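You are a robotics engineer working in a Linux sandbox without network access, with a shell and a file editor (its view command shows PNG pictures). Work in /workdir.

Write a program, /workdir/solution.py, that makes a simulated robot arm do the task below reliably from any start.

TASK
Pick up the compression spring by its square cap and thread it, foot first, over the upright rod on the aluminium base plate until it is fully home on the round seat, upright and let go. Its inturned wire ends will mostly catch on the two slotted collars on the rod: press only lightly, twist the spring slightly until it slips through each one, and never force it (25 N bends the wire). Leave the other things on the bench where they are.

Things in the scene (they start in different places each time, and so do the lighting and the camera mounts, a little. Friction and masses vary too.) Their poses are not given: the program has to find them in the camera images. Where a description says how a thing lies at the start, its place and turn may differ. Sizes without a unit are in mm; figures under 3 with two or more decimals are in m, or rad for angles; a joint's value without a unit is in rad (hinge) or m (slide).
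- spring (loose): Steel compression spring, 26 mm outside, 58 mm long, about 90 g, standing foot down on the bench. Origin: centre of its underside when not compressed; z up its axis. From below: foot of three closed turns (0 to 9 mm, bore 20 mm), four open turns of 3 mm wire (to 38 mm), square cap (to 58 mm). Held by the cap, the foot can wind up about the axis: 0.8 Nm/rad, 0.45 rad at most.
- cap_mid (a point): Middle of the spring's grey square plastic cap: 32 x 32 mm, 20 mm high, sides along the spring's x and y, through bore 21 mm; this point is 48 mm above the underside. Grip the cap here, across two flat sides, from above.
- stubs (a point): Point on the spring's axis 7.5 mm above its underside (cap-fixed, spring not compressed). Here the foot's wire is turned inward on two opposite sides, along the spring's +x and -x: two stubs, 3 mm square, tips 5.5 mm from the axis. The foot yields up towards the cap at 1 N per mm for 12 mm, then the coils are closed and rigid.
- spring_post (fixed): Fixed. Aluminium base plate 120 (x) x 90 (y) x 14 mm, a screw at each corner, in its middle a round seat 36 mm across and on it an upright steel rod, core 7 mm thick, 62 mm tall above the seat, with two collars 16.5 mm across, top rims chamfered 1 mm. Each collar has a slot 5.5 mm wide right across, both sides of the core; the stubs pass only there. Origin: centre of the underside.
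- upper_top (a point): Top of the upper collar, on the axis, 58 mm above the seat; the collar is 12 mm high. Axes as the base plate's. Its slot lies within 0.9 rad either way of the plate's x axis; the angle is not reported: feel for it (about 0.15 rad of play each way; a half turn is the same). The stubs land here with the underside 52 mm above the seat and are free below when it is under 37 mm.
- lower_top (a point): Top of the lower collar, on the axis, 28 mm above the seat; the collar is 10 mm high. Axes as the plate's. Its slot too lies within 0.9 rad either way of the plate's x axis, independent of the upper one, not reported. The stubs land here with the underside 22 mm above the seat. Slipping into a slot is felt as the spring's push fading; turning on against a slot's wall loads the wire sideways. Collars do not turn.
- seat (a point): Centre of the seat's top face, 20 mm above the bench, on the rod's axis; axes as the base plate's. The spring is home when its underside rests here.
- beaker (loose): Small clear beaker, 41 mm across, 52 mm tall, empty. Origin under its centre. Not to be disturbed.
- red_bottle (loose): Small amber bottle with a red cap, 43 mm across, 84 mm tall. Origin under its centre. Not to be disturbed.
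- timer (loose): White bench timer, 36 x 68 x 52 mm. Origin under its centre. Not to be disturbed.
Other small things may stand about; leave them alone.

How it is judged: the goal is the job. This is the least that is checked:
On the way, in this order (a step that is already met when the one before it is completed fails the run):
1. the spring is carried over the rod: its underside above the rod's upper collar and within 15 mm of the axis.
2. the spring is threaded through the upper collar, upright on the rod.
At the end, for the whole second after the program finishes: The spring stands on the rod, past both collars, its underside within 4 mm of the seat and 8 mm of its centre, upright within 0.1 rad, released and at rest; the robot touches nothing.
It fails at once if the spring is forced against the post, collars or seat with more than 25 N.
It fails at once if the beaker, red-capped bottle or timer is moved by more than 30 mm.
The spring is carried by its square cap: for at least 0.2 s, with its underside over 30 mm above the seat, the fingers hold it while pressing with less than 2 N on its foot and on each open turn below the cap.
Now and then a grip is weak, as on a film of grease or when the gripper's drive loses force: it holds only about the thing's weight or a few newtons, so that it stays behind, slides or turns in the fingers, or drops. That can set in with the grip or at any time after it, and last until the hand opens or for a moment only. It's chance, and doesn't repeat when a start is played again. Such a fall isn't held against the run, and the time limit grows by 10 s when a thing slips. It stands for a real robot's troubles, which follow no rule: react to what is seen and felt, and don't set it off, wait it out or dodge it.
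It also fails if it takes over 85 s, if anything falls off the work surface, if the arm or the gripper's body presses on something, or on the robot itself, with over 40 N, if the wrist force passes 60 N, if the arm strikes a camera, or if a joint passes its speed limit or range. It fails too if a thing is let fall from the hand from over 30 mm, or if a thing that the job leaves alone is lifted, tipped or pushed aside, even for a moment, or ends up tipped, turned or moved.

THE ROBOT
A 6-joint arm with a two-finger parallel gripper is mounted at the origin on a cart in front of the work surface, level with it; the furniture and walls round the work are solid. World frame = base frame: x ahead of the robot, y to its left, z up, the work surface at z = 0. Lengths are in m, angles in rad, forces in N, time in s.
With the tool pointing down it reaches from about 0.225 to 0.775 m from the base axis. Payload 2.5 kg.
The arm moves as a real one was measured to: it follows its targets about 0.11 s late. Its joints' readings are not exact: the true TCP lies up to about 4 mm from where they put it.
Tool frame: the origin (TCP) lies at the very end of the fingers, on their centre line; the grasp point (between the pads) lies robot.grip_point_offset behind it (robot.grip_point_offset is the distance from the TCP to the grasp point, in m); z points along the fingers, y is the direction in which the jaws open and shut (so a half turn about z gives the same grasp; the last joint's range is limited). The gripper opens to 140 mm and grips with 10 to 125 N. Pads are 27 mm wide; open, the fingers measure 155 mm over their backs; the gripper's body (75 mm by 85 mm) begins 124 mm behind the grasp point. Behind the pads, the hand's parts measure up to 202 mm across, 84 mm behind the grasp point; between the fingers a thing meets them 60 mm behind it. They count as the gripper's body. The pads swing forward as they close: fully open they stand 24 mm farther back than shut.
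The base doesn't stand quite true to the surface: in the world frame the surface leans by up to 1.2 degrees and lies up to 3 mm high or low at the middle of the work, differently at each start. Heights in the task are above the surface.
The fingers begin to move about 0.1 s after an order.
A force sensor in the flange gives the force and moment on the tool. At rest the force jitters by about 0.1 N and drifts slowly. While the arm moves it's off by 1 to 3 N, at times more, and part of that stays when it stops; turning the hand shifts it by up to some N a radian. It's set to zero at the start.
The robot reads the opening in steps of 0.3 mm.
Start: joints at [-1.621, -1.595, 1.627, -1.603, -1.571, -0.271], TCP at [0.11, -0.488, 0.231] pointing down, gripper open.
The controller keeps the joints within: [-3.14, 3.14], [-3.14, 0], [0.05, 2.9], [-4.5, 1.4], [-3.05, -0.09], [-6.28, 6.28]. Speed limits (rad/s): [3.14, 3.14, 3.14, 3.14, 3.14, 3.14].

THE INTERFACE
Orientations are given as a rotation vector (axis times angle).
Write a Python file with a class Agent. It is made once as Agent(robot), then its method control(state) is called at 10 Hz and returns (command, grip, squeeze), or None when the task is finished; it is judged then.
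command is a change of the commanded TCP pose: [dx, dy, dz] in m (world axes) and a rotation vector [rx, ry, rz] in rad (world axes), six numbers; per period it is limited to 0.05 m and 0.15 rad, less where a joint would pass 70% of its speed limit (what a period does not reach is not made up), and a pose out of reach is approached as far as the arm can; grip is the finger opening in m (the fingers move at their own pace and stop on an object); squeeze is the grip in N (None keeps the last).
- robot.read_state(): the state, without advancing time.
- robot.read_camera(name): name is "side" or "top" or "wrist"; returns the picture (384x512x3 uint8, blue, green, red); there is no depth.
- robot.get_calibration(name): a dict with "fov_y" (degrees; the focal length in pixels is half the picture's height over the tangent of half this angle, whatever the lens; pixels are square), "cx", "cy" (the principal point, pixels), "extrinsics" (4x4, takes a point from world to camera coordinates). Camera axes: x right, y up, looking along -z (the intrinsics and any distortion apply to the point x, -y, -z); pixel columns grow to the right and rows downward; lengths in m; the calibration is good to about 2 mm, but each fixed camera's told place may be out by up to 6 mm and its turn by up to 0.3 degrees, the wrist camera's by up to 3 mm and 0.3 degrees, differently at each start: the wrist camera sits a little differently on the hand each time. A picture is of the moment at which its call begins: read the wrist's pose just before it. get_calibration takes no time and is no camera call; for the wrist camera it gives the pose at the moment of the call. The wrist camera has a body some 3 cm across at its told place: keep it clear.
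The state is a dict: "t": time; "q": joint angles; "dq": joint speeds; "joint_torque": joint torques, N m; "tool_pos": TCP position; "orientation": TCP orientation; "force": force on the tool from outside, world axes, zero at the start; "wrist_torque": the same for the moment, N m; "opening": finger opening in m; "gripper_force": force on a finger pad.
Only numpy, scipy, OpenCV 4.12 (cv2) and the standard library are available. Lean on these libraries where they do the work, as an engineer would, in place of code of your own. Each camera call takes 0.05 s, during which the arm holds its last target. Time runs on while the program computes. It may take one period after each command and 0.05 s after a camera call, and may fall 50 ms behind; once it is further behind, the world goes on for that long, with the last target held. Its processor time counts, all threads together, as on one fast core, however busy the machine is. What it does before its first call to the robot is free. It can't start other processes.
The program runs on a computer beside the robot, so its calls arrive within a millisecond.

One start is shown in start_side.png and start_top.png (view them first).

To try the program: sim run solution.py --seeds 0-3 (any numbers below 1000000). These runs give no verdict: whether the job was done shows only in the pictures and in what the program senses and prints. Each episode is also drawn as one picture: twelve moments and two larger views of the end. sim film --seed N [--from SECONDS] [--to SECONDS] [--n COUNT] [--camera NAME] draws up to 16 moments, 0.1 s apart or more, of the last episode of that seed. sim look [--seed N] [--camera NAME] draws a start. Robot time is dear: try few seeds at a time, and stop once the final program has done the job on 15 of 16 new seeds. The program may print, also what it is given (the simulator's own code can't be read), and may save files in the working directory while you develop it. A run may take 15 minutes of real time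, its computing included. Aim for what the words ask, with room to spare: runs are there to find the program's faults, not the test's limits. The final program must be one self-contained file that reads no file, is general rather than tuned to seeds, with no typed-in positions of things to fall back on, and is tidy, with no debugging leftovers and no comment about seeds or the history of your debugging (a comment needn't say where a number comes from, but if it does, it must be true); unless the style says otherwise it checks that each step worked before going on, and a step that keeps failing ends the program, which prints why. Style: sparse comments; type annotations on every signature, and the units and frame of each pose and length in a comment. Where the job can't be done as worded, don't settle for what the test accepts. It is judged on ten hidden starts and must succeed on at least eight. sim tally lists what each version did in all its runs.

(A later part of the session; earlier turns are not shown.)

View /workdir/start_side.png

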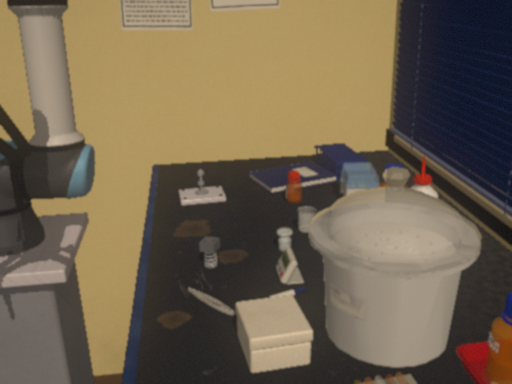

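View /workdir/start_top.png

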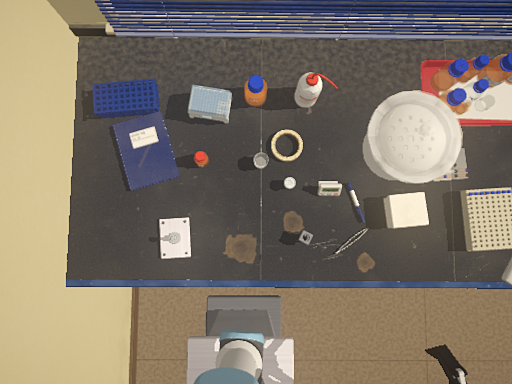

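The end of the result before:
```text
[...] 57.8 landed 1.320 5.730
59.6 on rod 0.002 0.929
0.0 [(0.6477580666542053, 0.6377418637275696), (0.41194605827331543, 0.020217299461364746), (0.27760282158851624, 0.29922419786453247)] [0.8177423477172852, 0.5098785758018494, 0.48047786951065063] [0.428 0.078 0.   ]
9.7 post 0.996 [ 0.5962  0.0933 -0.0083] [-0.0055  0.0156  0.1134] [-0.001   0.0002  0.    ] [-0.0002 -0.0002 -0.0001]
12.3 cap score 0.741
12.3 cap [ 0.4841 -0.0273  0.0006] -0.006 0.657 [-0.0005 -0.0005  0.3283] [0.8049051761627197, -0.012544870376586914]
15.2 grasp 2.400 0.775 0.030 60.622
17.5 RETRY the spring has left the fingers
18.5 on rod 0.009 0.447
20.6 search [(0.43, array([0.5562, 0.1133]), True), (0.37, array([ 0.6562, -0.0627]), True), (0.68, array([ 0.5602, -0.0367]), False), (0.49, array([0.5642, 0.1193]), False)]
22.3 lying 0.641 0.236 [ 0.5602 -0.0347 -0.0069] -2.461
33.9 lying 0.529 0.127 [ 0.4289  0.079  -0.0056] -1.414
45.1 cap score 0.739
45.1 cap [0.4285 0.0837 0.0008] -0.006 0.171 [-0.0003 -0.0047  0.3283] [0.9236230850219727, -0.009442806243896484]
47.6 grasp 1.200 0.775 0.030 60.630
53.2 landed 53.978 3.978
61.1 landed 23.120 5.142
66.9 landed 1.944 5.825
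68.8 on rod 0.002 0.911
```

```bash
cd /workdir; sim film --seed 22 --from 22 --to 46 --n 16 --camera side
```

```text
picture: /workdir/pics/part_0_22.png
```

View /workdir/pics/part_0_22.png

```bash
cd /workdir; python3 -c "
import pickle,numpy as np
np.set_printoptions(precision=3,suppress=True,linewidth=200)
V,L=pickle.load(open('d/run17.pkl','rb'))
for st,T in L[::3]:
  if 22<st['t']<46: print('%.1f'%st['t'],st['tool_pos'],st['q'],st['force'],'%.3f'%st['opening'])"
```

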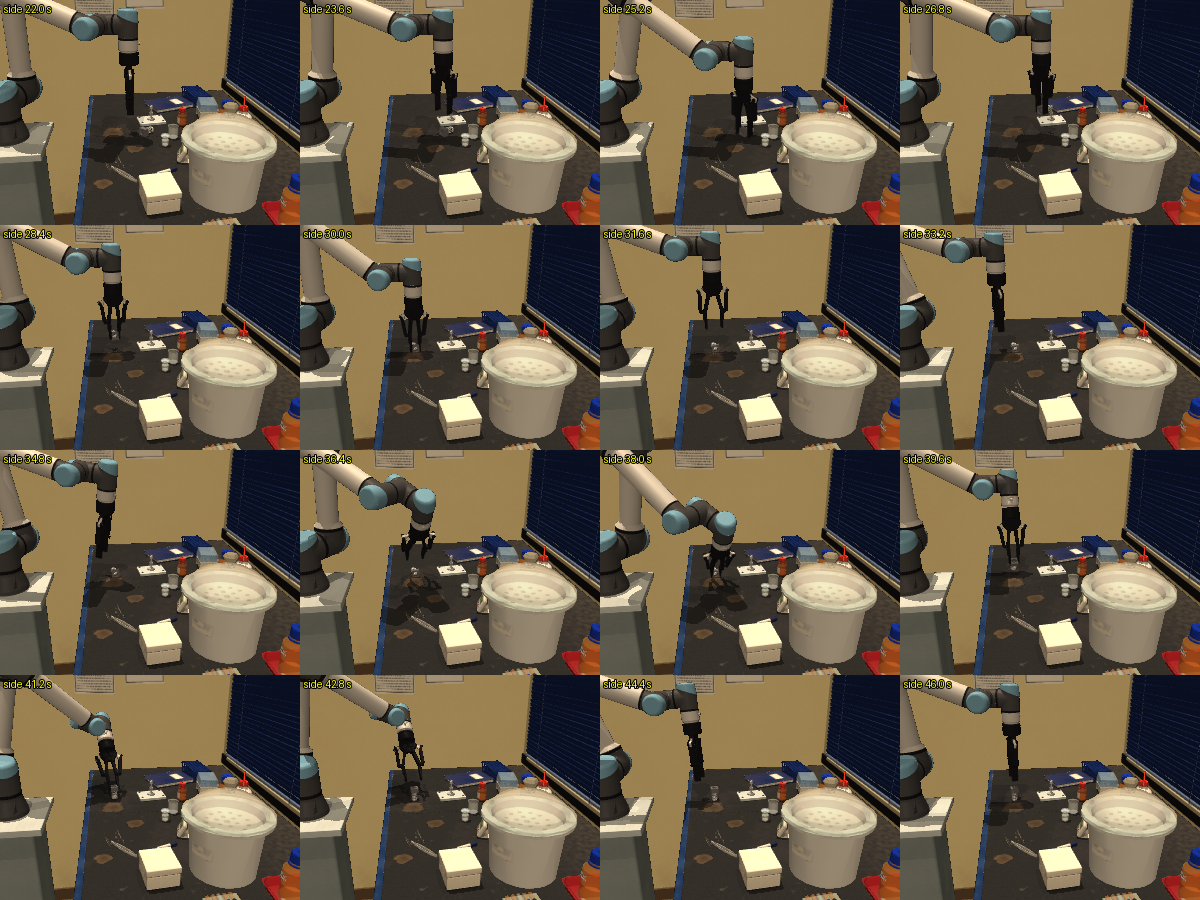

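```text
22.3 [ 0.49  -0.047  0.099] [-0.362 -1.537  1.912 -1.934 -1.582 -0.362] [1.109 0.059 0.382] 0.060
22.8 [ 0.496 -0.046  0.099] [-0.357 -1.522  1.896 -1.933 -1.582 -0.434] [ 0.943 -0.239  1.42 ] 0.060
23.1 [ 0.519 -0.046  0.099] [-0.341 -1.47   1.84  -1.928 -1.582 -0.681] [ 1.835 -0.338 -0.52 ] 0.060
23.4 [ 0.541 -0.046  0.099] [-0.326 -1.419  1.781 -1.92  -1.582 -0.929] [ 1.584 -0.969  0.799] 0.060
23.7 [ 0.547 -0.045  0.098] [-0.322 -1.403  1.766 -1.922 -1.582 -1.002] [ 1.289 -0.277  0.842] 0.060
24.0 [ 0.547 -0.045  0.082] [-0.322 -1.388  1.792 -1.963 -1.582 -1.003] [ 1.612 -0.914  1.969] 0.060
24.3 [ 0.547 -0.045  0.055] [-0.322 -1.36   1.834 -2.032 -1.582 -1.003] [2.329 1.336 0.465] 0.060
24.6 [ 0.547 -0.045  0.026] [-0.322 -1.326  1.874 -2.106 -1.582 -1.003] [1.347 0.764 0.202] 0.060
24.9 [ 0.547 -0.045  0.006] [-0.322 -1.299  1.899 -2.159 -1.582 -1.003] [1.341 0.584 0.758] 0.060
25.2 [ 0.547 -0.045  0.   ] [-0.322 -1.291  1.906 -2.173 -1.582 -1.003] [ 0.907 -0.15   0.13 ] 0.060
25.5 [ 0.547 -0.045  0.   ] [-0.322 -1.291  1.906 -2.173 -1.582 -1.003] [ 1.261 -0.227  0.406] 0.038
25.8 [ 0.547 -0.045  0.001] [-0.322 -1.292  1.905 -2.171 -1.582 -1.003] [ 1.655  0.303 -1.408] 0.030
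26.1 [ 0.547 -0.045  0.031] [-0.322 -1.332  1.868 -2.094 -1.582 -1.003] [ 0.794  0.67  -1.651] 0.030
26.4 [ 0.547 -0.045  0.079] [-0.322 -1.386  1.796 -1.969 -1.582 -1.003] [ 1.57  -0.619 -0.894] 0.030
26.7 [ 0.545 -0.043  0.095] [-0.32  -1.406  1.776 -1.929 -1.582 -1.02 ] [ 2.598 -0.394 -0.256] 0.030
27.0 [ 0.526 -0.026  0.095] [-0.3   -1.451  1.828 -1.935 -1.581 -1.171] [2.731 0.334 0.006] 0.030
27.3 [0.495 0.003 0.096] [-0.261 -1.527  1.911 -1.941 -1.581 -1.423] [ 1.988  0.941 -0.915] 0.030
27.6 [0.461 0.033 0.096] [-0.214 -1.606  1.989 -1.94  -1.58  -1.684] [ 1.895  0.687 -0.287] 0.030
27.9 [0.437 0.056 0.096] [-0.175 -1.662  2.04  -1.935 -1.58  -1.868] [ 2.594  0.412 -0.586] 0.030
28.2 [0.431 0.061 0.09 ] [-0.164 -1.669  2.063 -1.951 -1.58  -1.915] [2.445 0.802 0.977] 0.030
28.5 [0.431 0.061 0.046] [-0.164 -1.616  2.139 -2.08  -1.58  -1.915] [1.122 2.37  0.405] 0.030
28.8 [0.431 0.061 0.015] [-0.164 -1.568  2.189 -2.177 -1.58  -1.915] [ 1.664  0.601 -1.494] 0.030
29.1 [0.431 0.061 0.013] [-0.164 -1.565  2.192 -2.183 -1.58  -1.915] [ 1.244  1.245 -0.44 ] 0.030
29.4 [0.431 0.061 0.008] [-0.164 -1.557  2.198 -2.197 -1.58  -1.915] [ 1.748  0.32  -0.216] 0.030
29.7 [0.431 0.061 0.003] [-0.164 -1.548  2.205 -2.214 -1.58  -1.915] [ 2.031  0.942 -1.052] 0.030
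30.0 [0.431 0.061 0.002] [-0.164 -1.545  2.207 -2.22  -1.58  -1.915] [0.289 1.054 4.267] 0.030
30.3 [0.431 0.061 0.003] [-0.164 -1.548  2.205 -2.214 -1.58  -1.915] [ 1.763  1.29  -1.053] 0.030
30.6 [0.431 0.061 0.004] [-0.164 -1.549  2.205 -2.213 -1.58  -1.915] [ 1.662  1.342 -0.259] 0.060
30.9 [0.431 0.061 0.017] [-0.164 -1.572  2.185 -2.169 -1.58  -1.915] [ 1.856  1.252 -0.74 ] 0.060
31.2 [0.431 0.061 0.064] [-0.164 -1.639  2.111 -2.029 -1.58  -1.915] [ 1.486  0.411 -0.939] 0.060
31.5 [0.431 0.061 0.102] [-0.164 -1.681  2.041 -1.918 -1.58  -1.915] [2.131 0.446 1.362] 0.060
31.8 [0.429 0.061 0.107] [-0.165 -1.691  2.036 -1.903 -1.58  -1.866] [ 2.397  0.245 -0.2  ] 0.060
32.1 [0.421 0.062 0.106] [-0.166 -1.712  2.056 -1.902 -1.58  -1.664] [ 2.695  1.196 -1.028] 0.060
32.4 [0.407 0.063 0.105] [-0.169 -1.745  2.087 -1.899 -1.58  -1.351] [ 2.731 -1.057 -0.794] 0.060
32.7 [0.392 0.065 0.104] [-0.172 -1.785  2.121 -1.894 -1.58  -0.986] [ 2.513 -0.391  0.465] 0.060
33.0 [0.377 0.066 0.102] [-0.175 -1.824  2.154 -1.887 -1.58  -0.632] [ 2.626 -0.683 -0.303] 0.060
33.3 [0.365 0.067 0.101] [-0.178 -1.856  2.179 -1.88  -1.58  -0.349] [ 1.57  -1.107  0.204] 0.060
33.6 [0.359 0.068 0.101] [-0.179 -1.874  2.193 -1.876 -1.58  -0.197] [ 1.639 -0.381  0.54 ] 0.060
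33.9 [0.358 0.068 0.101] [-0.18  -1.876  2.194 -1.875 -1.58  -0.18 ] [ 2.032 -0.235  0.014] 0.060
34.4 [0.36  0.068 0.101] [-0.192 -1.855  2.174 -1.855 -1.567 -0.146] [ 1.123 -1.477  0.018] 0.060
34.7 [0.37  0.067 0.101] [-0.245 -1.773  2.1   -1.775 -1.509 -0.014] [ 1.005  0.21  -0.251] 0.060
35.0 [0.386 0.066 0.1  ] [-0.331 -1.666  2.01  -1.669 -1.412  0.172] [-0.631 -0.11   0.296] 0.060
35.3 [0.403 0.065 0.1  ] [-0.43  -1.572  1.945 -1.577 -1.295  0.369] [ 1.373  0.519 -0.056] 0.060
35.6 [0.419 0.064 0.1  ] [-0.519 -1.512  1.925 -1.522 -1.185  0.546] [-0.445  0.944  0.704] 0.060
35.9 [0.429 0.063 0.1  ] [-0.576 -1.487  1.932 -1.502 -1.11   0.667] [-0.183  0.705 -0.747] 0.060
36.2 [0.432 0.063 0.099] [-0.59  -1.481  1.939 -1.504 -1.091  0.697] [-0.417  0.721  0.534] 0.060
36.5 [0.432 0.063 0.082] [-0.59  -1.461  1.965 -1.549 -1.091  0.698] [ 0.576  0.571 -0.064] 0.060
36.8 [0.432 0.063 0.055] [-0.59  -1.426  2.003 -1.623 -1.091  0.698] [-0.589  0.751  1.083] 0.060
37.1 [0.432 0.063 0.028] [-0.59  -1.385  2.038 -1.699 -1.091  0.698] [-0.756  1.149  1.275] 0.060
37.4 [0.432 0.063 0.012] [-0.59  -1.358  2.057 -1.745 -1.091  0.698] [-0.402  0.841 -0.042] 0.060
37.7 [0.432 0.063 0.01 ] [-0.59  -1.354  2.059 -1.75  -1.091  0.698] [-0.317  0.269  0.902] 0.060
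38.0 [0.432 0.063 0.01 ] [-0.59  -1.355  2.059 -1.75  -1.09   0.698] [-0.834  0.532  5.069] 0.029
38.3 [0.431 0.063 0.016] [-0.59  -1.364  2.053 -1.733 -1.091  0.698] [-0.614  0.349 -1.633] 0.029
38.6 [0.432 0.063 0.039] [-0.589 -1.403  2.026 -1.672 -1.092  0.7  ] [-0.898  0.001 -0.246] 0.029
38.9 [0.431 0.064 0.042] [-0.537 -1.467  2.053 -1.747 -1.146  0.792] [ 0.393 -0.493 -1.005] 0.029
39.2 [0.43  0.067 0.047] [-0.375 -1.579  2.102 -1.917 -1.317  1.017] [ 1.138 -0.643 -0.562] 0.029
39.5 [0.43  0.07  0.053] [-0.107 -1.618  2.124 -2.068 -1.624  1.306] [-1.09   0.501 -0.912] 0.029
39.8 [0.429 0.074 0.061] [ 0.173 -1.541  2.101 -2.102 -1.975  1.59 ] [-0.716 -0.036 -1.165] 0.029
40.1 [0.429 0.077 0.066] [ 0.354 -1.424  2.057 -2.029 -2.231  1.823] [-0.427 -0.439 -0.097] 0.029
40.4 [0.43  0.078 0.068] [ 0.415 -1.365  2.033 -1.971 -2.325  1.928] [-0.22  -0.029  0.43 ] 0.029
40.7 [0.43  0.078 0.055] [ 0.417 -1.34   2.047 -2.007 -2.329  1.932] [-0.582 -0.775 -0.504] 0.029
41.0 [0.43  0.078 0.051] [ 0.417 -1.334  2.051 -2.017 -2.329  1.932] [ 0.051 -0.405  0.222] 0.029
41.3 [0.43  0.078 0.047] [ 0.417 -1.327  2.055 -2.028 -2.329  1.932] [-0.54  -0.826  0.815] 0.029
41.6 [0.43  0.078 0.041] [ 0.417 -1.316  2.062 -2.045 -2.329  1.932] [-0.051 -0.304  1.068] 0.029
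41.9 [0.43  0.078 0.039] [ 0.417 -1.313  2.063 -2.051 -2.329  1.932] [-0.395 -0.523  3.287] 0.029
42.2 [0.43  0.078 0.039] [ 0.417 -1.313  2.063 -2.051 -2.329  1.932] [ 0.376 -0.334  1.188] 0.052
42.5 [0.43  0.078 0.045] [ 0.417 -1.324  2.057 -2.032 -2.329  1.932] [-0.415 -0.699  0.588] 0.060
42.8 [0.43  0.078 0.087] [ 0.417 -1.392  2.009 -1.918 -2.329  1.932] [-0.828  0.321  0.534] 0.060
43.1 [0.429 0.078 0.105] [ 0.415 -1.427  1.996 -1.882 -2.324  1.906] [ 0.636 -0.11  -0.464] 0.060
43.4 [0.421 0.077 0.104] [ 0.389 -1.511  2.075 -1.994 -2.274  1.669] [-0.142 -0.008  1.746] 0.060
43.7 [0.408 0.075 0.103] [ 0.307 -1.658  2.184 -2.129 -2.141  1.245] [ 1.17  -1.198  1.272] 0.060
44.0 [0.391 0.073 0.102] [ 0.154 -1.806  2.253 -2.155 -1.933  0.749] [ 0.895 -0.383 -0.873] 0.060
44.3 [0.376 0.071 0.101] [-0.022 -1.886  2.252 -2.057 -1.731  0.286] [ 0.214 -1.038  0.74 ] 0.060
44.6 [0.364 0.069 0.101] [-0.138 -1.887  2.215 -1.934 -1.615 -0.045] [ 1.839 -0.697  0.655] 0.060
44.9 [0.359 0.069 0.101] [-0.175 -1.873  2.193 -1.879 -1.581 -0.171] [ 1.173 -0.945  0.934] 0.060
45.2 [0.36  0.069 0.1  ] [-0.175 -1.869  2.19  -1.877 -1.58  -0.178] [ 1.018 -0.175  0.355] 0.060
45.5 [0.394 0.076 0.101] [-0.142 -1.771  2.119 -1.904 -1.579 -0.227] [-0.045 -0.186 -0.112] 0.060
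45.8 [0.428 0.083 0.1  ] [-0.113 -1.679  2.044 -1.922 -1.579 -0.281] [1.352 0.229 0.233] 0.060
```

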